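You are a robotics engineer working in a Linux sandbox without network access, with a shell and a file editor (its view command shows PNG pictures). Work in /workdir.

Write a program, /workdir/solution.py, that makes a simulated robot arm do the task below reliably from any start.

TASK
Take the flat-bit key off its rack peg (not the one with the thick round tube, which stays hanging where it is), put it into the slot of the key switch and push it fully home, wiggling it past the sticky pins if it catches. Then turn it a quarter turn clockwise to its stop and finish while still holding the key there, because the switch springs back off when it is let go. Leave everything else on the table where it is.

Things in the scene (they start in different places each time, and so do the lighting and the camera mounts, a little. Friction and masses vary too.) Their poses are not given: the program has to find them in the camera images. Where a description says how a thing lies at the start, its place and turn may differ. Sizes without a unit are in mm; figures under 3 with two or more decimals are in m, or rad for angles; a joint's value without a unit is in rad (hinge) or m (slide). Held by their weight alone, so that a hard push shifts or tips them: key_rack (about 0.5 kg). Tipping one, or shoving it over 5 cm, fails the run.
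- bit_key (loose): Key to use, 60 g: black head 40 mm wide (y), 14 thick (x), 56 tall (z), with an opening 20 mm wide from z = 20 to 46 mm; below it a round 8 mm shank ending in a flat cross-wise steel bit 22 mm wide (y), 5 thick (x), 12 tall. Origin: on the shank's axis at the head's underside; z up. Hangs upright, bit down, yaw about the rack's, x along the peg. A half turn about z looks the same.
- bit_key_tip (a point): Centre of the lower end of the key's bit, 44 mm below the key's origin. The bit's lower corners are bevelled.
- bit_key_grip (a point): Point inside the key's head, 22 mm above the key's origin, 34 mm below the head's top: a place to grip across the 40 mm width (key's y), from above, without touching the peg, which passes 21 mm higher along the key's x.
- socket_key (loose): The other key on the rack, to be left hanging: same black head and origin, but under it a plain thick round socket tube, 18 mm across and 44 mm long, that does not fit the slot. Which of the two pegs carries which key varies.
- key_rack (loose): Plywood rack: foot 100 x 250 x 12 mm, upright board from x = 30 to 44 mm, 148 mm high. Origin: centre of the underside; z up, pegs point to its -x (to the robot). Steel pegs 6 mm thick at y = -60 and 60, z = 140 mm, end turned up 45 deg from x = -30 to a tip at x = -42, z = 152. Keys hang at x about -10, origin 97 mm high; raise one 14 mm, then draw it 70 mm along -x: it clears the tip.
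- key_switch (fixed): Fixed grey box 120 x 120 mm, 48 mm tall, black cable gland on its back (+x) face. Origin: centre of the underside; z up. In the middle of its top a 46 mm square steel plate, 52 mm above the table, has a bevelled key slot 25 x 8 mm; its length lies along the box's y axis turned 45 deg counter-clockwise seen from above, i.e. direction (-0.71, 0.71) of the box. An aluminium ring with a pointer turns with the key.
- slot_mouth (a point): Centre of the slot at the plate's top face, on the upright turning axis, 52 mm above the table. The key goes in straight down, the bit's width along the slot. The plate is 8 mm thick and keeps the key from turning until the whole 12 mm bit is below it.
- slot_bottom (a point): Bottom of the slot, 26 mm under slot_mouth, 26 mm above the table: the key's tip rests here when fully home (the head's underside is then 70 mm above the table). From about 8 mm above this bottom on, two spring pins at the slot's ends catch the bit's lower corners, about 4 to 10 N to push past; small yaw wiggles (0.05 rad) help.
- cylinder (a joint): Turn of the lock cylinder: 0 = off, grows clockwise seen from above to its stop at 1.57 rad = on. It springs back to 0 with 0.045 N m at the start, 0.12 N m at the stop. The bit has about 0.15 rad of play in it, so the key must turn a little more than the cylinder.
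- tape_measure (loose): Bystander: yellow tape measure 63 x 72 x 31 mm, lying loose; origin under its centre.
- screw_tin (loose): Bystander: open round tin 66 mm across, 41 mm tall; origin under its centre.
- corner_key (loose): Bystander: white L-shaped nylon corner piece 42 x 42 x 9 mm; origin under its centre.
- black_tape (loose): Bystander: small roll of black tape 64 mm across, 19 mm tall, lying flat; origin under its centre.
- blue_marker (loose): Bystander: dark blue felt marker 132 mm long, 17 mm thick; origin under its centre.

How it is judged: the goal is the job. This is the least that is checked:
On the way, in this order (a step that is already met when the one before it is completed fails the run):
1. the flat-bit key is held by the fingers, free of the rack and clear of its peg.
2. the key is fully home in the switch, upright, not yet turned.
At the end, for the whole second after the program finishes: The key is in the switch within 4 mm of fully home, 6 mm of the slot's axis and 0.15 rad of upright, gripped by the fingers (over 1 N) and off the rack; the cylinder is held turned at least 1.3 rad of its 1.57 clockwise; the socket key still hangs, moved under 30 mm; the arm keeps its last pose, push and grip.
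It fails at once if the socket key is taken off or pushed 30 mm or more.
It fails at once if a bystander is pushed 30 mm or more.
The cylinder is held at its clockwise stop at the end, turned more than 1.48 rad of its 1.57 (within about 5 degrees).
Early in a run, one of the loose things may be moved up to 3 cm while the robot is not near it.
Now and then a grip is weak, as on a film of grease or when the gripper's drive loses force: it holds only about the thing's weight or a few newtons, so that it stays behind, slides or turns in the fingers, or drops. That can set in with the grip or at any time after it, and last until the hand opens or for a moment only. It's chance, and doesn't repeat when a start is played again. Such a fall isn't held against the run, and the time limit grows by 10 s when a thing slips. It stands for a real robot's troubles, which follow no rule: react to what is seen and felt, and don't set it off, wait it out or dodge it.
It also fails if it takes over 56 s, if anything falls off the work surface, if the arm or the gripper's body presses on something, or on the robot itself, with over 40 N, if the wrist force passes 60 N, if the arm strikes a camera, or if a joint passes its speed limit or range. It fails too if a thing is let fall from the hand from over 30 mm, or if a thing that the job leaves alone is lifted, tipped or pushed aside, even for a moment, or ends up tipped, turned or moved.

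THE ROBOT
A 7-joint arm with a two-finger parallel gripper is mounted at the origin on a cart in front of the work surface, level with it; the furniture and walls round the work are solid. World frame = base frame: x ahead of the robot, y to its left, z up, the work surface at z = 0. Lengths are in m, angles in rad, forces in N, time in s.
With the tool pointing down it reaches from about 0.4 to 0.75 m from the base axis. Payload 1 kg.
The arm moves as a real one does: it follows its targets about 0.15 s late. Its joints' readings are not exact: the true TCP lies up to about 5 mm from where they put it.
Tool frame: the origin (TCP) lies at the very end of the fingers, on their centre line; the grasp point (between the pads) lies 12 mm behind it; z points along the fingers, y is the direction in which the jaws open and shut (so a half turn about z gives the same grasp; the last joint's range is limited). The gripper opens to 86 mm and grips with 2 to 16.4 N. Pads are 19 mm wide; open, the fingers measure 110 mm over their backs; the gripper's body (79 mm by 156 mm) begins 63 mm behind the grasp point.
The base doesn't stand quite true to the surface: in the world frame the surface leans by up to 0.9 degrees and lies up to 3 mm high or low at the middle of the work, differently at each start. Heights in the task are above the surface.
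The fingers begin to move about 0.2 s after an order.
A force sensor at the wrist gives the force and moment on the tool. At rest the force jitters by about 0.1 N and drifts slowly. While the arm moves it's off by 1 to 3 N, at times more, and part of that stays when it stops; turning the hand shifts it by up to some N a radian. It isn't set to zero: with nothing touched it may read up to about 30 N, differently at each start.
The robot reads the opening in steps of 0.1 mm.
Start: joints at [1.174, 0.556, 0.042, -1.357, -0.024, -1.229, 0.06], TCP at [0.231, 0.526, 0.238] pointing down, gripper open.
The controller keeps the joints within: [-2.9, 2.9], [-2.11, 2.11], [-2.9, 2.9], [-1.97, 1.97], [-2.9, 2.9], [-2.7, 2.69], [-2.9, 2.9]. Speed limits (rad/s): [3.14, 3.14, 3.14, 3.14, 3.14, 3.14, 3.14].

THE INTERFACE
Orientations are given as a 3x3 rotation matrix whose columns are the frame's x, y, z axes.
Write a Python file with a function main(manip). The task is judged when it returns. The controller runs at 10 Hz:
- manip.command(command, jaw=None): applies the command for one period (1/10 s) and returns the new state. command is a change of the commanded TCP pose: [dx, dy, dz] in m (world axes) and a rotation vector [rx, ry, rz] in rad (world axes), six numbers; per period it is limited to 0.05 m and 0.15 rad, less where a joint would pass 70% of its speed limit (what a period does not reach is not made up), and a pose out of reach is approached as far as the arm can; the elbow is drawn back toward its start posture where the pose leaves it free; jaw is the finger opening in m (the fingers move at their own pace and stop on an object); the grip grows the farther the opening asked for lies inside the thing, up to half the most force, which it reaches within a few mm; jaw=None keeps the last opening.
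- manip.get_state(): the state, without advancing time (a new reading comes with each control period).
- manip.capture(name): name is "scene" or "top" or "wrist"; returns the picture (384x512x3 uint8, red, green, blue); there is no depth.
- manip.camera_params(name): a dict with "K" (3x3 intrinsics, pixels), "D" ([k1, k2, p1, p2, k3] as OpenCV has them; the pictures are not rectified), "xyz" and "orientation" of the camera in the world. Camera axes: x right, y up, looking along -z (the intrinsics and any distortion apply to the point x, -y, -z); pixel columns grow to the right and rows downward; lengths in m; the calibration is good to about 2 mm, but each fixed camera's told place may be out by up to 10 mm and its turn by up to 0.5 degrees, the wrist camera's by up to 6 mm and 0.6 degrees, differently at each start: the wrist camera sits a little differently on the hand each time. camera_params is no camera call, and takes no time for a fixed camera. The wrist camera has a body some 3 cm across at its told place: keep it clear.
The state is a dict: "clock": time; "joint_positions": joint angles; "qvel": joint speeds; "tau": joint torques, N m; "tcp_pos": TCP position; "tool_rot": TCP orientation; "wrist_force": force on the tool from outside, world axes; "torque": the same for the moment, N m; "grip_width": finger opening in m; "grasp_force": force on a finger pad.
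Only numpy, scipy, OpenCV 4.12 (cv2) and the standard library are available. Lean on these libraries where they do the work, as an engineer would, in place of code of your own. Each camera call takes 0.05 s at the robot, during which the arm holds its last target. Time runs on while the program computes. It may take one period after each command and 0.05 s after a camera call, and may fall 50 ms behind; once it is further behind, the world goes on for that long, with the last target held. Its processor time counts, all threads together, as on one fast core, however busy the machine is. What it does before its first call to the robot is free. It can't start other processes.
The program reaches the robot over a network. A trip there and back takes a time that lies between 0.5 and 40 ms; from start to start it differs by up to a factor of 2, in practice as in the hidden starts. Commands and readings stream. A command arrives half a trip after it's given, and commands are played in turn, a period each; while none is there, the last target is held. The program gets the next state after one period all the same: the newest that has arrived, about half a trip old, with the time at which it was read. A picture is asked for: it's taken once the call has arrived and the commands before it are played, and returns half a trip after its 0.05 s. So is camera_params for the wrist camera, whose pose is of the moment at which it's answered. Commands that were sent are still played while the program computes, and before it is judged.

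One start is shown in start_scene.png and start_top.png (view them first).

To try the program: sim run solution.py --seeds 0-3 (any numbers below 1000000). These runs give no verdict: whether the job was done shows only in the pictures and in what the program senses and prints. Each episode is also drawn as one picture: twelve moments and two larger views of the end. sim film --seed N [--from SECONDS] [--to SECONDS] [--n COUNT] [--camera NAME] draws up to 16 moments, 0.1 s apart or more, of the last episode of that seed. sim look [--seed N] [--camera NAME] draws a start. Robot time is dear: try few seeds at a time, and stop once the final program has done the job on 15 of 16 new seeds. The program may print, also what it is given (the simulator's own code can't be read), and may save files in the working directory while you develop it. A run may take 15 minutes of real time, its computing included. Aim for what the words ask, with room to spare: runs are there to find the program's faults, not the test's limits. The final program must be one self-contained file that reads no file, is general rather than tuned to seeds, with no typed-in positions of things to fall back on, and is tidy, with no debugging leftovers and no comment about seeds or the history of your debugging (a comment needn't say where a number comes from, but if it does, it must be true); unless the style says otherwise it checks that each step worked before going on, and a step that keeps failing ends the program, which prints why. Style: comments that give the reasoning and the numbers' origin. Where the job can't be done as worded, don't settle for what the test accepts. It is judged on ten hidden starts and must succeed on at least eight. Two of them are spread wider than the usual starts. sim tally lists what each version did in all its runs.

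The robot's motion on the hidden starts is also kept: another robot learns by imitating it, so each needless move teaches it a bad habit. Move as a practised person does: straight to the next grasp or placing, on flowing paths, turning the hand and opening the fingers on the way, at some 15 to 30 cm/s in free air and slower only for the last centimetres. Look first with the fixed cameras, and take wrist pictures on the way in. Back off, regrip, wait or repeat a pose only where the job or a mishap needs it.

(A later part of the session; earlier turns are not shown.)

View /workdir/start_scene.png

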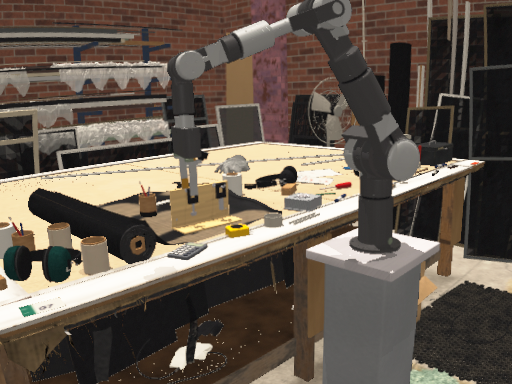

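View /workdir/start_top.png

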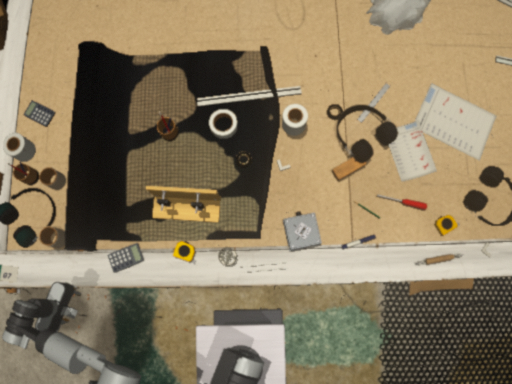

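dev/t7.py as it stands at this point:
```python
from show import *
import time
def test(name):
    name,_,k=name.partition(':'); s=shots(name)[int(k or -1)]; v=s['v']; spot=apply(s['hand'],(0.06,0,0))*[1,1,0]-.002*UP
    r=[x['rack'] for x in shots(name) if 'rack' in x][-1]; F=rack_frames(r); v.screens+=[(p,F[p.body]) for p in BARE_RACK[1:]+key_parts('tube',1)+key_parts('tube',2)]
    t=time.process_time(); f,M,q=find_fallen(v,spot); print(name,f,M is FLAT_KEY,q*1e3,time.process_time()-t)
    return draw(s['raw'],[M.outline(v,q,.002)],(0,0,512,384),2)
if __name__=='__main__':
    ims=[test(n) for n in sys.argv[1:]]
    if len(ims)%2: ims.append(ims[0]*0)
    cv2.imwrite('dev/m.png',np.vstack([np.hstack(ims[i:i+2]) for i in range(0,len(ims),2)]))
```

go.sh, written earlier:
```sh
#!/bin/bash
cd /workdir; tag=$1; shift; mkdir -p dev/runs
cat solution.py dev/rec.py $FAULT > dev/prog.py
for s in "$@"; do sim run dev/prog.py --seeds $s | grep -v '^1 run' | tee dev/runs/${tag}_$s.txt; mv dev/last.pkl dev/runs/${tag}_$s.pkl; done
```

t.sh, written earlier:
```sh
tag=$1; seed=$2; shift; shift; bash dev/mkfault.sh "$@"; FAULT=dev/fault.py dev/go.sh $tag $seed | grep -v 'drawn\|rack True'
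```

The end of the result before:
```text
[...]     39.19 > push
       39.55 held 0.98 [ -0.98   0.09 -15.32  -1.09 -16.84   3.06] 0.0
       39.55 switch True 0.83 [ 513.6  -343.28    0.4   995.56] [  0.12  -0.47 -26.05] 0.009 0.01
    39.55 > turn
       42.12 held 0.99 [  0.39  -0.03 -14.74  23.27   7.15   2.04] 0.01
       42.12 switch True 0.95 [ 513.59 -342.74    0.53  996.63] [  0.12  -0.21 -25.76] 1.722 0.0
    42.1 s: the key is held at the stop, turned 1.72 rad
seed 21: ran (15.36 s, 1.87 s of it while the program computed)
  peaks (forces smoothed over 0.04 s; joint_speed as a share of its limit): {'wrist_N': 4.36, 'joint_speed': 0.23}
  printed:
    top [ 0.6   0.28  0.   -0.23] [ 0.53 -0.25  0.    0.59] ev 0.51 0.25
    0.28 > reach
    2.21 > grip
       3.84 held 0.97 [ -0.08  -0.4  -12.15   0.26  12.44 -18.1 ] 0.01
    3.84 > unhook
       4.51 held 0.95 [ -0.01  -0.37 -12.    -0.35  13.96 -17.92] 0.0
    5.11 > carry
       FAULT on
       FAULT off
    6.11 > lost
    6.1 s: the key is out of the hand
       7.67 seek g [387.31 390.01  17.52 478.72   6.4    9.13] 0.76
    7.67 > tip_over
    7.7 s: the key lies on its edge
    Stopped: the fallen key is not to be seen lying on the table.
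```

```bash
cd /workdir; python3 dev/show.py f4_19 7 13; cp dev/m.png dev/m2.png; python3 dev/t7.py f4_21:4 f4_21:5; sim film --seed 19 --from 21 --to 25.5 --n 16 --camera wrist
```

View /workdir/dev/m2.png

View /workdir/dev/m.png

View /workdir/pics/part_2_19.png

```text
f4_21 0.462962962962963 False [387.44 389.99  17.27 481.51   7.36  14.55] 0.82973393
f4_21 0.36 False [295.77 307.3   21.93 123.51   7.22 -68.92] 0.8285227209999999
picture: /workdir/pics/part_2_19.png
```

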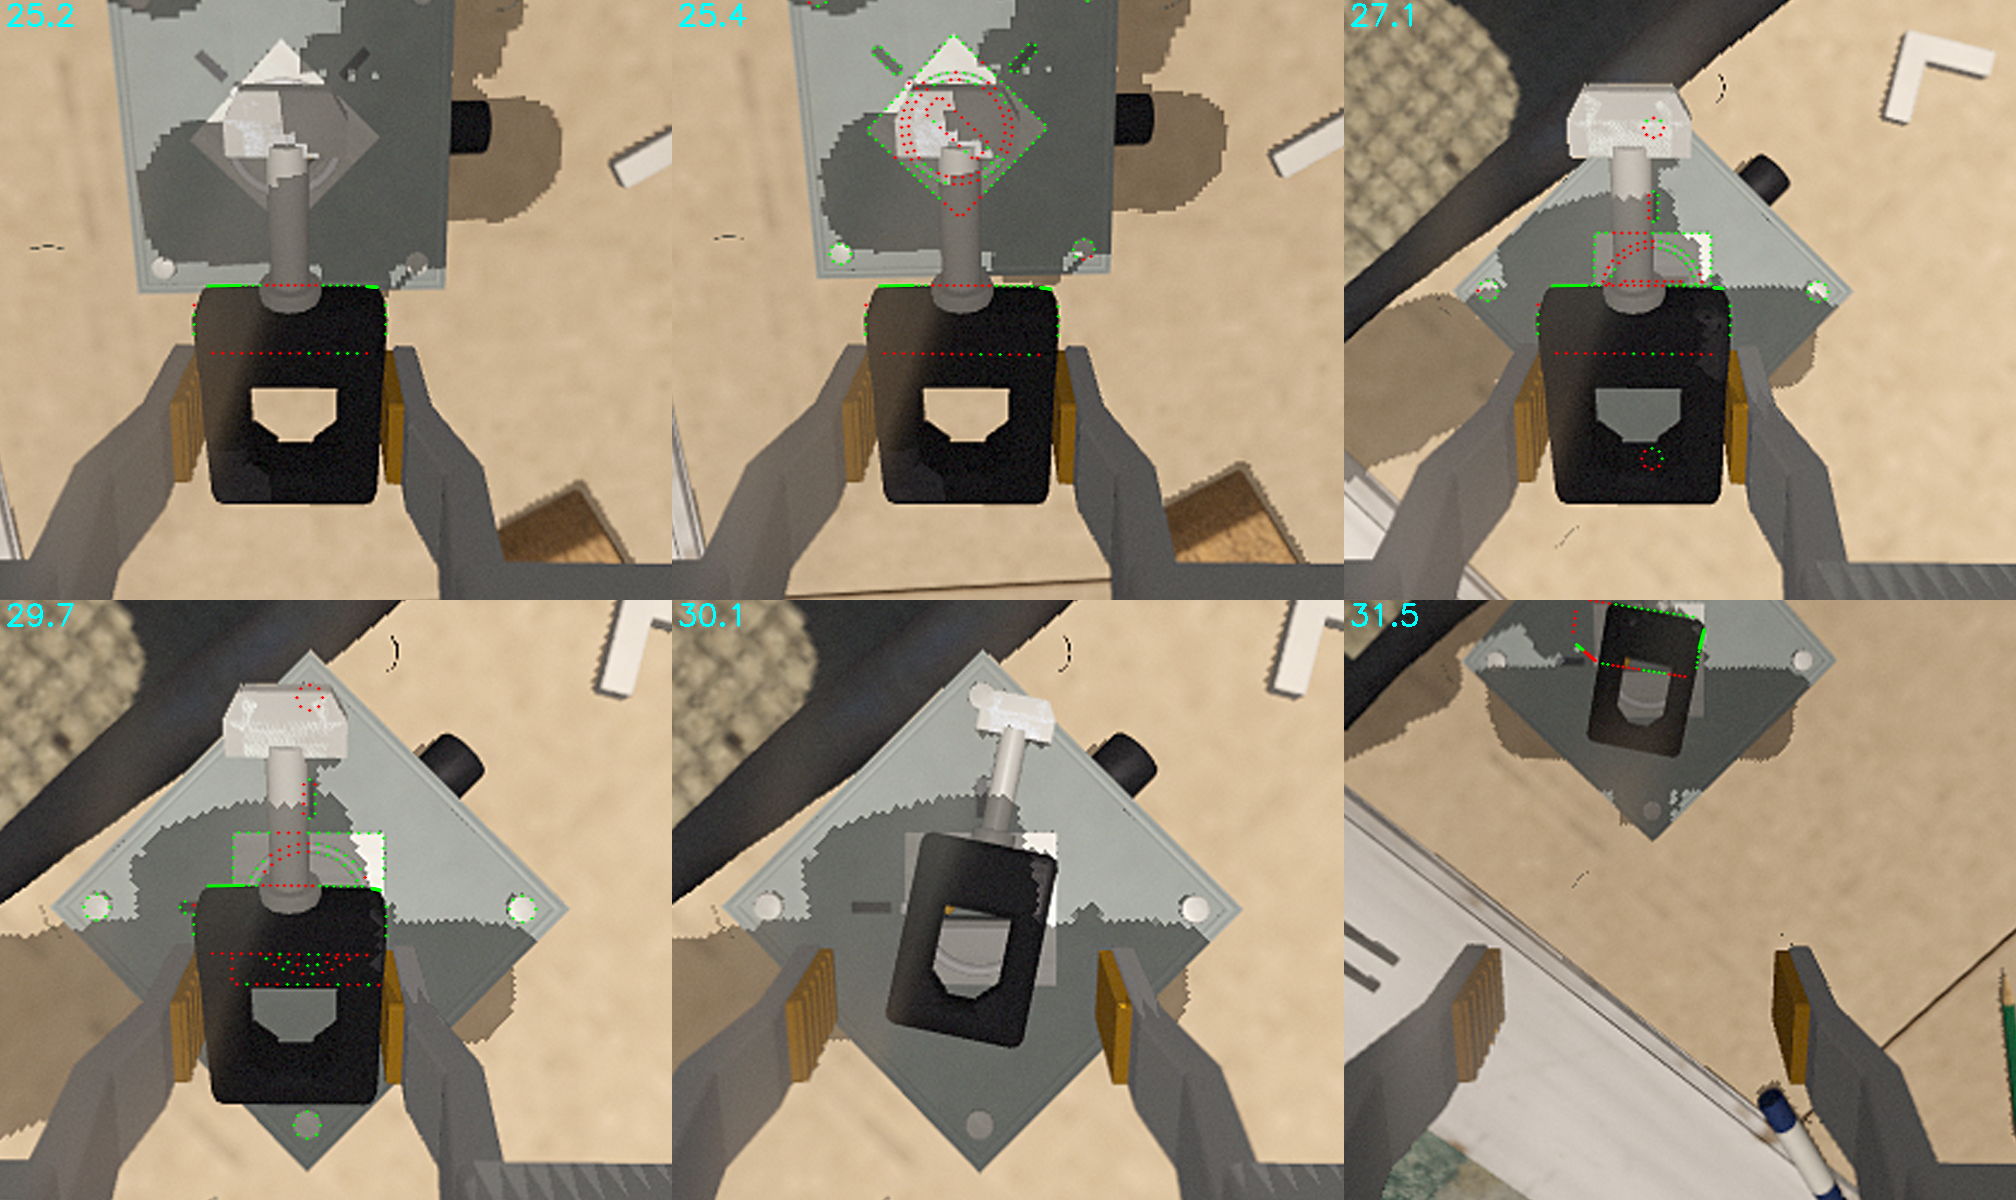

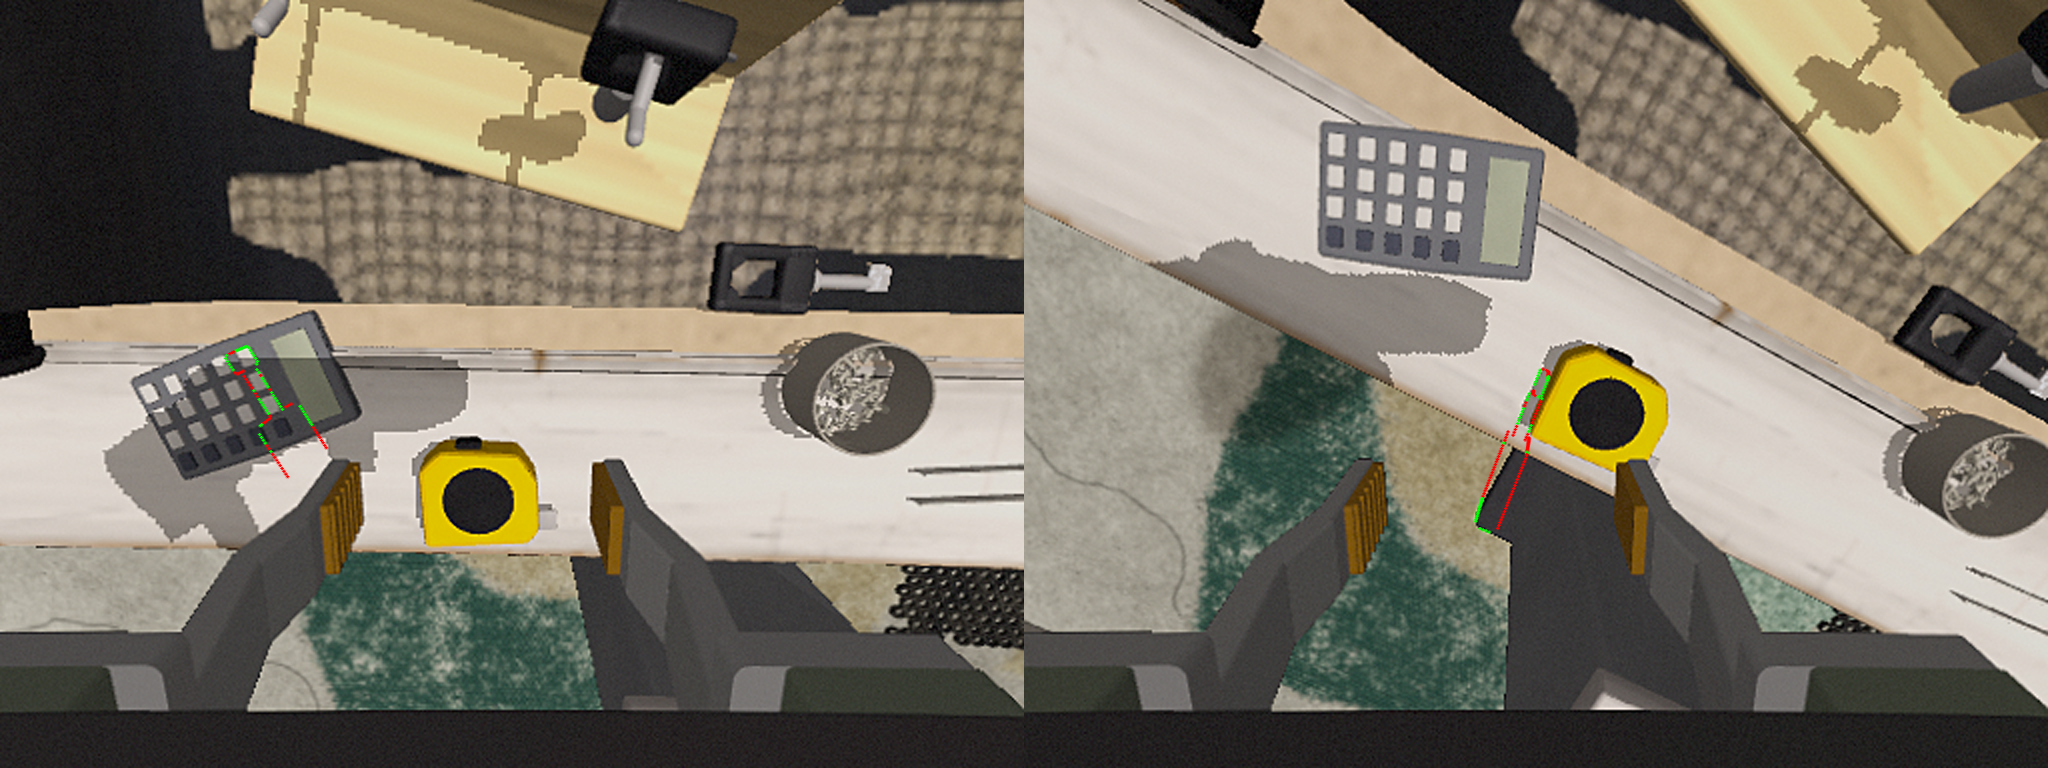

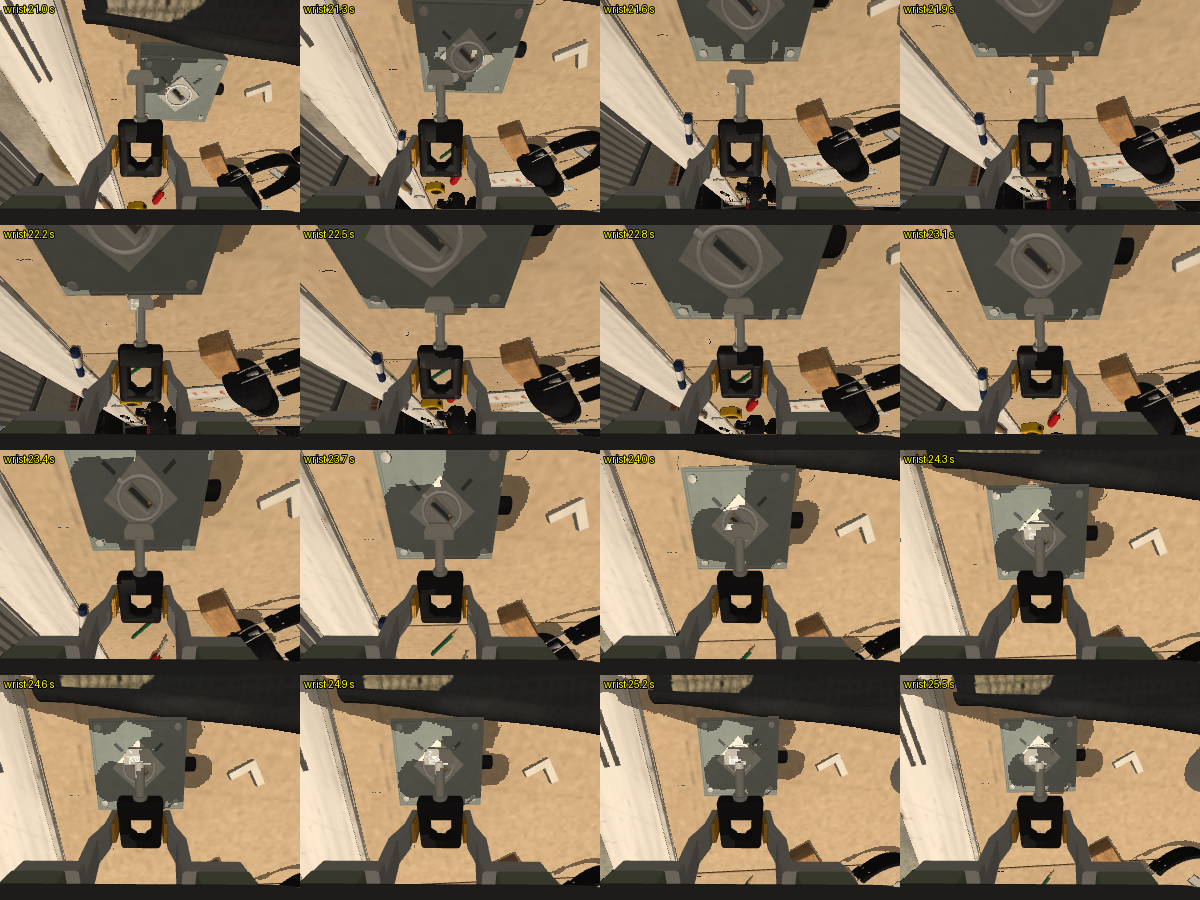

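```bash
cd /workdir && cat -n solution.py | sed -n 1,520p
```

```bash
cd /workdir && cat -n solution.py | sed -n '521,800p'
```

```bash
cd /workdir && cat -n solution.py | sed -n '801,1200p'; cat dev/go.sh dev/t.sh dev/rec.py; cat dev/t7.py; sim tally
```

```text
     1	"""Take the flat-bit key off its rack, push it into the key switch, turn it to the stop and hold it.
     2	
     3	The top camera gives the rough places of rack and switch, the scene camera tells the two keys apart.
     4	All close work is measured with the wrist camera, by fitting the outlines of known shapes to the
     5	picture.  Finger pads, key and slot are seen by that one camera, so the errors of its mount and of
     6	the joint readings drop out of the distances between them.
     7	
     8	Frames have z up.  The "hand" frame is the tool frame turned half a turn about x: its origin is the
     9	TCP, z runs up the fingers, the jaws move along y and the camera sits on the +x side.
    10	Shapes are given in mm, everything else in m, rad, N and s.
    11	"""
    12	from collections import Counter, deque
    13	
    14	import cv2
    15	import numpy as np
    16	from scipy.spatial.transform import Rotation
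    17	
    18	cv2.setNumThreads(1)  # processor time is charged for all threads together
    19	
    20	MM = 1e-3
    21	UP = np.array([0.0, 0.0, 1.0])
    22	FLIP = np.diag([1.0, -1.0, -1.0])  # half a turn about x
    23	
    24	
    25	# ---------------------------------------------------------------- geometry
    26	
    27	def frame(pos=(0, 0, 0), rotvec=(0, 0, 0)):
    28	    """A 4x4 transform."""
    29	    T = np.eye(4)
    30	    T[:3, :3] = cv2.Rodrigues(np.asarray(rotvec, float))[0]
    31	    T[:3, 3] = pos
    32	    return T
    33	
    34	
    35	def flipped(pos, orientation):
    36	    """The robot's tool frame as a hand frame, or its camera frame as an OpenCV one."""
    37	    T = frame(pos)
    38	    T[:3, :3] = orientation @ FLIP
    39	    return T
    40	
    41	
    42	def to_matrix(pose):
    43	    """A pose is (x, y, z, yaw, pitch, roll)."""
    44	    return frame(pose[:3], (0, 0, pose[3])) @ frame(rotvec=(0, pose[4], 0)) @ frame(rotvec=(pose[5], 0, 0))
    45	
    46	
    47	def to_pose(T):
    48	    return np.r_[T[:3, 3], Rotation.from_matrix(T[:3, :3]).as_euler("ZYX")]
    49	
    50	
    51	def apply(T, points):
    52	    return np.asarray(points) @ T[:3, :3].T + T[:3, 3]
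    53	
    54	
    55	def shifted(pose, offset):
    56	    return pose + np.r_[offset, 0, 0, 0]
    57	
    58	
    59	def unit(v):
    60	    return v / np.maximum(np.linalg.norm(v, axis=-1, keepdims=True), 1e-12)
    61	
    62	
    63	def span(reach, step):
    64	    n = round(reach / step)
    65	    return np.arange(-n, n + 1) * step
    66	
    67	
    68	def grid(x, y, z):
    69	    return np.stack(np.meshgrid(x, y, z), -1).reshape(-1, 1, 3)
    70	
    71	
    72	# ---------------------------------------------------------------- fitting shapes to pictures
    73	
    74	class View:
    75	    """A picture with the lens and pose of its camera, and the (part, frame) pairs that block it."""
    76	
    77	    def __init__(self, image, lens, pose, screens=()):
    78	        self.lens, self.pose, self.eye, self.screens = lens, pose, pose[:3, 3], list(screens)
    79	        self.raw = image
    80	        self.image = cv2.GaussianBlur(image.astype(np.float32), (0, 0), 0.7)  # evens out jagged edges
    81	
    82	    def project(self, points):
    83	        # Plain numpy, because the searches project far too many points for cv2.projectPoints,
    84	        # which also works out derivatives.  The lenses have only the first radial term.
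    85	        K, k1 = self.lens["K"], self.lens["D"][0]
    86	        c = (points - self.eye) @ self.pose[:3, :3]
    87	        x, y = (c[..., i] / np.maximum(c[..., 2], MM) for i in (0, 1))
    88	        bend = 1 + k1 * np.minimum(x * x + y * y, 1.5)  # capped, so that far points stay outside
    89	        return np.stack([x * bend * K[0, 0] + K[0, 2], y * bend * K[1, 1] + K[1, 2]], -1)
    90	
    91	    def sample(self, pixels):
    92	        return cv2.remap(self.image, pixels.astype(np.float32), None, cv2.INTER_LINEAR,
    93	                         borderMode=cv2.BORDER_REPLICATE)
    94	
    95	    def contains(self, pixels):
    96	        return ((pixels > 3) & (pixels < np.array(self.image.shape[1::-1]) - 4)).all(-1)
    97	
    98	
    99	# How a part stands out: the weights on the (red, green, blue) step from inside it to outside.
   100	# Steel is less warm than wood; the orange pads have less blue than anything behind them.
   101	DARK, BRIGHT, STEEL, ORANGE, ANY = range(5)
   102	OUTWARD = np.float32([[.58, .58, .58], [-.58, -.58, -.58], [1.4, 0, -1.4], [-.1, -.1, 1.4], [0, 0, 0]])
   103	
   104	
   105	class Part:
   106	    """A box with rounded edges (a rod if the radius fills it), in mm in the frame of its body."""
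   107	
   108	    def __init__(self, look, x, y, z, radius=0.0, yaw=0.0, body=0):
   109	        limits = np.sort([x, y, z]) * MM
   110	        self.look, self.body, self.radius = look, body, radius * MM
   111	        self.pose = frame(rotvec=(0, 0, yaw)) @ frame(limits.mean(1))
   112	        self.half = (limits[:, 1] - limits[:, 0]) / 2
   113	        self.core = np.maximum(self.half - self.radius, 1e-5)
   114	        self.solid = self.half.min() > 0  # flat marks hide nothing
   115	
   116	    def outline(self, eye, spacing):
   117	        """Points on the silhouette seen from eye, and its outward normals, in the body's frame."""
   118	        eye = (eye - self.pose[:3, 3]) @ self.pose[:3, :3]
   119	        points, normals = [np.empty((0, 3))], [np.empty((0, 3))]
   120	        for a, b, c in ((0, 1, 2), (1, 2, 0), (2, 0, 1)):
   121	            count = int(2 * self.core[a] / spacing + 0.5)
   122	            for sb, sc in ((1, 1), (1, -1), (-1, 1), (-1, -1)):
   123	                # An edge is on the silhouette if just one of its two faces looks at the eye.
   124	                if count == 0 or (sb * eye[b] > self.core[b]) == (sc * eye[c] > self.core[c]):
   125	                    continue
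   126	                p, n = np.zeros((count, 3)), np.zeros(3)
   127	                p[:, a] = ((np.arange(count) + 0.5) / count * 2 - 1) * self.core[a]
   128	                p[:, b], p[:, c] = sb * self.core[b], sc * self.core[c]
   129	                n[b], n[c] = eye[c] - p[0, c], p[0, b] - eye[b]
   130	                n *= np.sign(n @ p[0]) / np.hypot(n[b], n[c])
   131	                points.append(p + self.radius * n)
   132	                normals.append(np.tile(n, (count, 1)))
   133	        return apply(self.pose, np.vstack(points)), np.vstack(normals) @ self.pose[:3, :3].T
   134	
   135	    def hides(self, body_frame, eye, points):
   136	        """Which world points lie behind this part: their rays enter the box before reaching them."""
   137	        T = body_frame @ self.pose
   138	        start, rays = (eye - T[:3, 3]) @ T[:3, :3], (points - eye) @ T[:3, :3] + 1e-12
   139	        t0, t1 = (-self.half - start) / rays, (self.half - start) / rays
   140	        near, far = np.minimum(t0, t1).max(1), np.maximum(t0, t1).min(1)
   141	        return (near < far) & (far > 0) & (near < 0.99)
   142	
   143	
   144	class Disc(Part):
   145	    """A flat round mark."""
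   146	
   147	    def __init__(self, look, x, y, z, radius):
   148	        super().__init__(look, (x, x), (y, y), (z, z), radius)
   149	
   150	    def outline(self, eye, spacing):
   151	        a = np.linspace(0, 2 * np.pi, max(8, int(2 * np.pi * self.radius / spacing)), endpoint=False)
   152	        normals = np.c_[np.cos(a), np.sin(a), 0 * a]
   153	        return self.pose[:3, 3] + self.radius * normals, normals
   154	
   155	
   156	class Outline:
   157	    """The visible silhouette points of some parts in one view."""
   158	
   159	    def __init__(self, view, parts, frames, spacing):
   160	        self.view = view
   161	        rows = []
   162	        for k, part in enumerate(parts):
   163	            T = frames[part.body]
   164	            p, n = part.outline((view.eye - T[:3, 3]) @ T[:3, :3], spacing)
   165	            rows.append(np.c_[p, apply(T, p), n @ T[:3, :3].T, np.tile([k, part.body, part.look], (len(p), 1))])
   166	        rows = np.vstack(rows)
   167	        keep = view.contains(view.project(rows[:, 3:6]))
   168	        for k, (part, T) in enumerate([(p, frames[p.body]) for p in parts] + view.screens):
   169	            if part.solid:
   170	                keep &= ~part.hides(T, view.eye, rows[:, 3:6]) | (rows[:, 9] == k)
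   171	        self.local, self.world, outward, labels = np.hsplit(rows[keep], 4)
   172	        _, self.body, self.look = labels.astype(int).T
   173	        self.usable = len(self.world) >= 10
   174	        self.pixels = view.project(self.world)
   175	        along = view.project(self.world + MM * unit(np.cross(self.world - view.eye, outward))) - self.pixels
   176	        across = view.project(self.world + MM * outward) - self.pixels
   177	        self.normal = unit(along)[:, ::-1] * [1, -1]
   178	        self.normal *= np.sign((across * self.normal).sum(1))[:, None]
   179	
   180	    def moved(self, frames):
   181	        """How far the points go along their normals (px) if the bodies take other frames."""
   182	        T = np.asarray(frames)[self.body]
   183	        world = np.einsum("nij,nj->ni", T[:, :3, :3], self.local) + T[:, :3, 3]
   184	        return ((self.view.project(world) - self.pixels) * self.normal).sum(1)
   185	
   186	    def contrast(self, pixels, gap):
   187	        """The step across each point's edge and the brightness there; pixels is (tries, points, 2)."""
   188	        inner, outer = (self.view.sample(pixels + side * gap * self.normal) for side in (-1, 1))
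   189	        step = outer - inner
   190	        size = np.where(self.look == ANY, np.sqrt(np.einsum("knc,knc->kn", step, step)),
   191	                        np.einsum("knc,nc->kn", step, OUTWARD[self.look]))
   192	        return size, (inner[..., 1] + outer[..., 1]) / 2 + 25  # the 25 keeps noise in black small
   193	
   194	    def likeness(self, pixels, gap):
   195	        """1 for a clear edge.  Relative, to hold in shadow; capped, so that no edge outvotes the rest."""
   196	        size, level = self.contrast(pixels, gap)
   197	        return np.clip(size / level / 0.4, -0.25, 1)
   198	
   199	    def match(self, reach):
   200	        """The distance (px) from each point to the best edge within reach, and a weight for it."""
   201	        offsets = np.arange(-reach - 0.5, reach + 0.6, 0.5)
   202	        size, level = self.contrast(self.pixels + offsets[:, None, None] * self.normal, 0.75)
   203	        size = size / level.mean(0)
   204	        mid = size[1:-1]
   205	        nearness = np.exp(-0.5 * (offsets[1:-1, None] / reach) ** 2)
   206	        rank = np.where((mid >= size[:-2]) & (mid >= size[2:]), np.minimum(mid, 0.4) * nearness, 0)
   207	        k, i = rank.argmax(0) + 1, np.arange(size.shape[1])
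   208	        a, b, c = size[k - 1, i], size[k, i], size[k + 1, i]
   209	        peak = offsets[k] + 0.25 * np.clip((a - c) / np.minimum(a - 2 * b + c, -1e-6), -1, 1)  # parabola
   210	        return peak, np.clip((rank.max(0) - 0.03) / 0.1, 0, 1)
   211	
   212	
   213	class Model:
   214	    """Parts, the frames of their bodies as a function of parameters, and the parameters' spread.
   215	
   216	    The parameters begin with the pose of the whole."""
   217	
   218	    def __init__(self, parts, sigma, frames=lambda q: [to_matrix(q)]):
   219	        self.parts, self.sigma, self.frames = parts, np.array(sigma), frames
   220	
   221	    def outline(self, view, q, spacing):
   222	        return Outline(view, self.parts, self.frames(q), spacing)
   223	
   224	    def search(self, view, starts, shifts, spacing, gap):
   225	        """Try every shift of every start.  Returns the best parameters and their score (up to 1)."""
   226	        best = starts[0], 0.0
   227	        for q in starts:
   228	            edge = self.outline(view, q, spacing)
   229	            if edge.usable:
   230	                score = edge.likeness(view.project(edge.world + shifts), gap).mean(1)
   231	                if score.max() > best[1]:
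   232	                    best = np.r_[q[:3] + shifts[score.argmax(), 0], q[3:]], score.max()
   233	        return best
   234	
   235	    def fit(self, view, q, reaches, spacing, prior=None):
   236	        """Pull the outline onto the picture's edges.  Returns the parameters and the share that fits."""
   237	        prior = q if prior is None else prior
   238	        for reach in reaches:
   239	            edge = self.outline(view, q, spacing)
   240	            if not edge.usable:
   241	                return q, 0.0
   242	            miss, weight = edge.match(reach)
   243	            J = np.stack([edge.moved(self.frames(q + 0.01 * s)) / 0.01 for s in np.diag(self.sigma)], 1)
   244	            # Cauchy weights let go of shadow edges while the prior stays Gaussian, a mix that
   245	            # scipy's named losses do not offer.  Neighbouring points share errors: each counts 1/4.
   246	            step = np.zeros(len(q))
   247	            for _ in range(5):
   248	                w = 0.25 * weight / (max(0.5, reach / 4) ** 2 + (J @ step - miss) ** 2)
   249	                step = np.linalg.solve(J.T * w @ J + np.eye(len(q)), J.T * w @ miss + (prior - q) / self.sigma)
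   250	            q = q + step * self.sigma
   251	        return q, np.mean((weight > 0.3) & (np.abs(J @ step - miss) < 1.0))
   252	
   253	
   254	def turned(q, angles):
   255	    return [np.r_[q[:3], q[3] + a, q[4:]] for a in angles]
   256	
   257	
   258	# ---------------------------------------------------------------- the things
   259	# Sizes are the task's, except where a comment says that they were measured.
   260	
   261	KEY_TIP = np.array([0, 0, -0.044])
   262	KEY_WIDTH = 0.040
   263	# TCP above the key's origin.  This is 4 mm over the named grip point, so that with the key home the
   264	# gripper's body is 11 mm over the board of a rack that stands close by.
   265	GRIP_HEIGHT = 0.014
   266	SLOT_MOUTH = np.array([0, 0, 0.052])
   267	SLOT_DEPTH = 0.026
   268	KEY_AT_STOP = 1.57 + 0.15  # the cylinder's quarter turn and the bit's play
   269	PEG_Y = (60, -60)
   270	
   271	
   272	def key_parts(kind=None, body=0):
   273	    parts = [Part(DARK, (-7, 7), (-20, 20), (0, 56), 3, body=body)]
   274	    if kind == "bit":
   275	        parts += [Part(STEEL, (-4, 4), (-4, 4), (-34, 4), 4, body=body),
   276	                  Part(STEEL, (-2.5, 2.5), (-11, 11), (-43, -32), 0.3, body=body)]
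   277	    if kind == "tube":
   278	        parts += [Part(STEEL, (-9, 9), (-9, 9), (-47, 9), 9, body=body)]
   279	    return parts
   280	
   281	
   282	def rack_frames(q):
   283	    """The rack, then its keys.  Each can slide, turn and swing where it rests on its peg."""
   284	    T = to_matrix(q)
   285	    return [T] + [T @ frame((k[0] - 0.010, k[1] + y * MM, 0.143), (0, 0, k[2]))
   286	                  @ frame(rotvec=(k[3], k[4], 0)) @ frame((0, 0, -0.046))
   287	                  for y, k in zip(PEG_Y, (q[6:11], q[11:16]))]
   288	
   289	
   290	STANDING_SIGMA = [0.01, 0.01, 0.006, 0.1, 0.008, 0.008]  # on a surface that leans under 0.9 degrees
   291	BARE_RACK = [Part(BRIGHT, (-50, 50), (-125, 125), (0, 12), 1), Part(ANY, (30, 44), (-125, 125), (12, 148), 1.5)]
   292	BARE_RACK += [Part(ANY, (-33, 30), (y - 3, y + 3), (137, 143), 3) for y in PEG_Y]
   293	RACK = Model(BARE_RACK + key_parts(body=1) + key_parts(body=2),
   294	             STANDING_SIGMA + [0.005, 0.002, 0.12, 0.03, 0.02] * 2, rack_frames)
   295	
   296	# The switch's frame is turned with its slot, which lies along y.  Its marks are the plate, the slot
   297	# under its bevel, the off and on ticks, the ring's two rims and the lid's screws; all but the
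   298	# first two were measured in wrist pictures, as was the lid.
   299	MARKS = [Part(BRIGHT, (-23, 23), (-23, 23), (52, 52)), Part(DARK, (-4, 4), (-12.5, 12.5), (50.3, 50.3)),
   300	         Part(DARK, (27.8, 40), (-1.8, 1.8), (48.3, 48.3)), Part(DARK, (-1.8, 1.8), (27.8, 40), (48.3, 48.3)),
   301	         Disc(BRIGHT, 0, 0, 53.2, 19.7), Disc(DARK, 0, 0, 53.2, 17.2)]
   302	MARKS += [Disc(BRIGHT, x, y, 49.7, 4) for x, y in ((65.5, 0), (-65.5, 0), (0, 65.5), (0, -65.5))]
   303	LID = Part(ANY, (-57, 57), (-57, 57), (42, 48), 1.5, yaw=-np.pi / 4)
   304	SWITCH_FAR = Model([LID] + MARKS[:2], STANDING_SIGMA)
   305	SWITCH = Model([LID] + MARKS, STANDING_SIGMA)
   306	SWITCH_MARKS = Model(MARKS, STANDING_SIGMA)  # from above, the lid's edge is confused with the base's
   307	# Where the slot is felt, less where it is seen, in the hand's frame; measured by touch in trial runs.
   308	SIGHT_ERROR = np.array([-0.8, 0, -1.0]) * MM
   309	
   310	# Between the pads the key can slide along x and z and pivot about y, but do little else.
   311	HELD_KEY = Model(key_parts(), [0.003, 0.001, 0.005, 0.04, 0.05, 0.02])
   312	WELL_HELD = np.array([0, 0, -GRIP_HEIGHT, 0, 0, 0])
   313	# In the slot, its pose is that of its tip, about which it can lean and turn.
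   314	STANDING_KEY = Model(key_parts(), [0.001, 0.001, 0.004, 0.2, 0.1, 0.1], lambda q: [to_matrix(q) @ frame(-KEY_TIP)])
   315	# Fallen, its pose is that of the middle of the head's solid part, with x toward the bit.  It may lie on
   316	# wood, cloth or paint, so any edge will do for the steel.  Flat, the table shows through its opening.
   317	FALLEN_SIGMA = [0.01, 0.01, 0.006, 0.2, 0.05, 0.05]
   318	FALLEN_TIP = np.array([0.054, 0, 0])
   319	SHANK = Part(ANY, (6, 44), (-4, 4), (-4, 4), 4)
   320	FLAT_KEY = Model([Part(DARK, (-46, 10), (-20, 20), (-7, 7), 3), Part(BRIGHT, (-35, -11), (-9, 9), (7.1, 7.1)),
   321	                  SHANK, Part(ANY, (42, 54), (-11, 11), (-2.5, 2.5), 0.3)], FALLEN_SIGMA)
   322	KEY_ON_EDGE = Model([Part(DARK, (-46, 10), (-7, 7), (-20, 20), 3),
   323	                     SHANK, Part(ANY, (42, 54), (-2.5, 2.5), (-11, 11), 0.3)], FALLEN_SIGMA)
   324	
   325	
   326	def pads(width):
   327	    """The finger pads at this opening (measured in wrist pictures), spread as the camera's mount is."""
   328	    w = width / MM / 2 - 0.2
   329	    return Model([Part(ORANGE, (-9, 9), (s * w, s * (w + 3)), (1, 26.5)) for s in (1, -1)],
   330	                 [0.004] * 3 + [0.003] * 3)
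   331	
   332	
   333	def hand_parts(width):
   334	    """Boxes round the palm and round each finger's tip and root."""
   335	    w = width / MM / 2
   336	    parts = [Part(ANY, (-42, 42), (-80, 80), (110, 300))]
   337	    for s in (1, -1):
   338	        parts += [Part(ANY, (-12, 12), (s * (w + 0.5), s * (w + 13)), (-1, 30)),
   339	                  Part(ANY, (-15, 15), (s * (w + 3), s * (w + 35)), (30, 110))]
   340	    return parts
   341	
   342	
   343	def bit_evidence(view, rack):
   344	    """Above 0 if the bit key looks to hang on the first peg and the tube on the second, else below."""
   345	    total = 0.0
   346	    for sign, kinds in ((1, ("bit", "tube")), (-1, ("tube", "bit"))):
   347	        parts = BARE_RACK + key_parts(kinds[0], 1) + key_parts(kinds[1], 2)
   348	        edge = Outline(view, parts, rack_frames(rack), 0.002)
   349	        if edge.usable:
   350	            likeness = edge.likeness(edge.pixels[None], 0.8)[0]
   351	            for body in (1, 2):
   352	                steel = (edge.look == STEEL) & (edge.body == body)
   353	                total += sign * likeness[steel].sum() / (steel.sum() + 3)  # a few points count for little
   354	    return total
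   355	
   356	
   357	def colours_fit(view, model, places, yaw):
   358	    """For each place of the fallen key, from 0 to 1: is the head black where it should be
   359	    (with glare it reads up to 95), and the shank grey and lighter than it?"""
   360	    _, y, z = model.parts[0].half
   361	    head = grid([-0.041, -0.005, 0.005], span(y - 0.005, y - 0.005), z)[:, 0]
   362	    shank = grid(np.arange(0.02, 0.053, 0.006), 0, 0.002)[:, 0]
   363	    head, shank = (view.sample(view.project(places + apply(frame(rotvec=yaw * UP), p))) for p in (head, shank))
   364	    black = (head.max(-1) < 100) & (np.ptp(head, axis=-1) < 14)
   365	    grey = (shank[..., 1] > head[..., 1].mean(1)[:, None] + 25) & (np.ptp(shank, axis=-1) < 0.2 * shank.max(-1))
   366	    return black.mean(1) * grey.mean(1)
   367	
   368	
   369	def find_fallen(view, spot):
   370	    """The key lying within 15 cm of a spot on the table: how well it fits, its model and its pose."""
   371	    found = [(0.0, None, None)]
   372	    for model, height in ((FLAT_KEY, 0.007), (KEY_ON_EDGE, 0.02)):
   373	        guesses = []
   374	        # The silhouette changes across the picture, so it is searched in tiles, where the colours allow it.
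   375	        for tile in grid(span(0.105, 0.105), span(0.105, 0.105), height) + spot:
   376	            shifts = grid(span(0.052, 0.004), span(0.052, 0.004), 0)
   377	            pixels = view.project(tile + shifts)
   378	            hidden = np.any([part.hides(T, view.eye, tile + shifts[:, 0]) for part, T in view.screens], 0)
   379	            shifts = shifts[~hidden & (view.contains(pixels) & (view.sample(pixels).max(-1) < 100))[:, 0]]
   380	            for yaw in np.arange(0, 2 * np.pi, 0.15) if len(shifts) else []:
   381	                fitting = shifts[colours_fit(view, model, tile + shifts, yaw) > 0.35]
   382	                if len(fitting):
   383	                    guesses.append(model.search(view, [np.r_[tile[0], yaw, 0, 0]], fitting, 0.008, 2.5))
   384	        for q, _ in sorted(guesses, key=lambda guess: -guess[1])[:20]:
   385	            q, share = model.fit(view, q, (6, 4, 2, 1.5), 0.002)
   386	            found.append((share * colours_fit(view, model, q[None, None, :3], q[3])[0], model, q))
   387	    return max(found, key=lambda entry: entry[0])
   388	
   389	
   390	# ---------------------------------------------------------------- first look from above
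   391	
   392	CELL = 4 * MM  # about one pixel of the top camera
   393	PLAN_HALF, PLAN_MARGIN = 165, 32  # cells: the arm's reach with room to turn it, and half the rack's length
   394	
   395	
   396	def plan_candidates(view, height, yaws, scorer, count):
   397	    """The best places for a pattern in a plan of the work area at this height, as poses."""
   398	    a = span(PLAN_HALF * CELL, CELL)
   399	    X, Y = np.meshgrid(a + 0.58, a, indexing="ij")  # centred on the middle of the arm's reach
   400	    plan = np.log(view.sample(view.project(np.dstack([X, Y, np.full_like(X, height)]))) + 20)
   401	    best, best_yaw = np.zeros(X.shape), np.zeros(X.shape)
   402	    for yaw in yaws:
   403	        turn = cv2.getRotationMatrix2D((PLAN_HALF, PLAN_HALF), -np.degrees(yaw), 1)
   404	        score = np.pad(scorer(cv2.warpAffine(plan, turn, X.shape, borderMode=cv2.BORDER_REPLICATE)), PLAN_MARGIN)
   405	        score = cv2.warpAffine(score, turn, X.shape, flags=cv2.WARP_INVERSE_MAP | cv2.INTER_LINEAR)
   406	        best_yaw[score > best] = yaw
   407	        best = np.maximum(best, score)
   408	    best[(X < 0.33) | (np.hypot(X, Y) > 0.85)] = 0  # well out of reach
   409	    found = []
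   410	    for _ in range(count):
   411	        i = np.unravel_index(best.argmax(), best.shape)
   412	        found.append(np.array([X[i], Y[i], 0, best_yaw[i], 0, 0]))
   413	        best[np.hypot(X - X[i], Y - Y[i]) < 0.03] = 0
   414	    return found
   415	
   416	
   417	def box_means(plan):
   418	    """A function that gives, for every cell, the plan's mean over a box (mm) placed relative to it."""
   419	    total = cv2.integral(plan, sdepth=cv2.CV_32F)
   420	    size = len(plan) - 2 * PLAN_MARGIN
   421	
   422	    def mean(*box):
   423	        i0, i1, j0, j1 = (PLAN_MARGIN + 1 + round(v * MM / CELL) for v in box)
   424	        a, b, c, d = (total[i:i + size, j:j + size] for i in (i0, i1) for j in (j0, j1))
   425	        return (a - b - c + d) / ((i1 - i0) * (j1 - j0))
   426	    return mean
   427	
   428	
   429	def rack_pattern(plan):
   430	    """Two heads darker than the wood beside them, and the board's bright top edge behind each."""
   431	    mean = box_means(plan[..., 0])
   432	    heads = [np.minimum(mean(-20, 0, y + 28, y + 40), mean(-20, 0, y - 40, y - 28)) - mean(-16, -4, y - 16, y + 16)
   433	             for y in PEG_Y]
   434	    board = [mean(32, 44, y - 56, y + 56) - (mean(48, 60, y - 56, y + 56) + mean(16, 28, y - 56, y + 56)) / 2
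   435	             for y in PEG_Y]
   436	    return np.minimum(*heads).clip(0) * (np.minimum(*board) + 0.1).clip(0)
   437	
   438	
   439	def switch_pattern(plan):
   440	    """Four edges in a 120 mm square, plain inside but for a busy middle."""
   441	    gx, gy = (np.minimum(cv2.transform(np.abs(cv2.Sobel(plan, -1, *d)), np.ones((1, 3))), 2)
   442	              for d in ((0, 1), (1, 0)))
   443	    across, busy = box_means(gx - gy), box_means(gx + gy)
   444	    sides = [across(t - 4, t + 4, -48, 48) for t in (-60, 56)] + [-across(-48, 48, t - 4, t + 4) for t in (-60, 56)]
   445	    lid = (busy(-48, -36, -36, 36) + busy(36, 48, -36, 36) + busy(-36, 36, -48, -36) + busy(-36, 36, 36, 48)) / 4
   446	    return (sum(sides) / 4 + np.minimum.reduce(sides)).clip(0) * (busy(-20, 20, -20, 20) - lid).clip(0)
   447	
   448	
   449	def find_rack(top):
   450	    places = plan_candidates(top, 0.145, span(0.8, 0.1), rack_pattern, 4)
   451	    starts = [np.r_[q, np.zeros(10)] for place in places for q in turned(place, span(0.06, 0.03))]
   452	    return RACK.search(top, starts, grid(span(0.008, 0.002), span(0.008, 0.002), 0), 0.01, 1.0)
   453	
   454	
   455	def find_switch(top):
   456	    # The box is square, so a quarter turn covers it: its gland is taken to point away from the robot.
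   457	    places = plan_candidates(top, 0.048, span(0.72, 0.12), switch_pattern, 3)
   458	    starts = [q for place in places for q in turned(place, np.pi / 4 + span(0.08, 0.04))]
   459	    return SWITCH_FAR.search(top, starts, grid(span(0.006, 0.002), span(0.006, 0.002), 0), 0.005, 1.0)
   460	
   461	
   462	# ---------------------------------------------------------------- the arm
   463	
   464	DT = 0.1
   465	LAG = 0.16  # measured: the task's 0.15 s and the network
   466	SMOOTHING = np.array([1, 2, 3, 2, 1]) / 9  # eases in and out over half a second, and rounds corners
   467	WRIST_LEVER = 0.16  # force sensor to TCP, from measured moments against forces
   468	
   469	
   470	def interpolate(track, time):
   471	    times, poses = zip(*track)
   472	    return np.array([np.interp(time, times, column) for column in np.transpose(poses)])
   473	
   474	
   475	class Arm:
   476	    """Flowing motion: a lead pose runs straight at the goal and the hand follows its running average.
   477	
   478	    Joint friction leaves the hand up to 4 mm off its target (measured).  That gap is tracked, as the
   479	    difference between what was sent a lag ago and what is read now, and added to the target."""
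   480	
   481	    def __init__(self, manip):
   482	        self.manip = manip
   483	        self.track, self.sent = deque(maxlen=8), deque(maxlen=10)
   484	        self.loads, self.squeezes = deque(maxlen=3), deque(maxlen=2)
   485	        self.pose = np.zeros(6)
   486	        self.read(manip.get_state())
   487	        self.sent.append((self.clock, self.pose))
   488	        self.trim, self.jaw = np.zeros(6), None
   489	        self.trimming = np.ones(6)  # set to 0 along axes in contact, where the gap is the push
   490	        self.halt(self.pose)
   491	        self.tare()
   492	
   493	    def read(self, state):
   494	        self.clock = state["clock"]
   495	        self.hand = flipped(state["tcp_pos"], state["tool_rot"])
   496	        self.pose = self.near(to_pose(self.hand))
   497	        self.width = state["grip_width"]
   498	        self.squeezes.append(state["grasp_force"])
   499	        self.loads.append(np.r_[state["wrist_force"], state["torque"]])
   500	        self.track.append((self.clock, self.pose))
   501	
   502	    def near(self, pose):
   503	        """The same pose with its yaw within half a turn of the hand's."""
   504	        return np.r_[pose[:3], np.unwrap([self.pose[3], pose[3]])[1], pose[4:]]
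   505	
   506	    @property
   507	    def squeeze(self):
   508	        """The grip force, without the one-reading dips that a jolt gives."""
   509	        return max(self.squeezes)
   510	
   511	    def tare(self):
   512	        self.zero = np.mean(self.loads, 0)
   513	
   514	    def force_at(self, point):
   515	        """The force on the hand if it acts at this point.  Its sideways part is worked out from the
   516	        moment, which is some five times quieter than the force reading (measured)."""
   517	        force, moment = np.split(self.loads[-1] - self.zero, 2)
   518	        x, y, z = point - apply(self.hand, WRIST_LEVER * UP)
   519	        return np.array([(moment[1] + x * force[2]) / z, (y * force[2] - moment[0]) / z, force[2]])
   520
```

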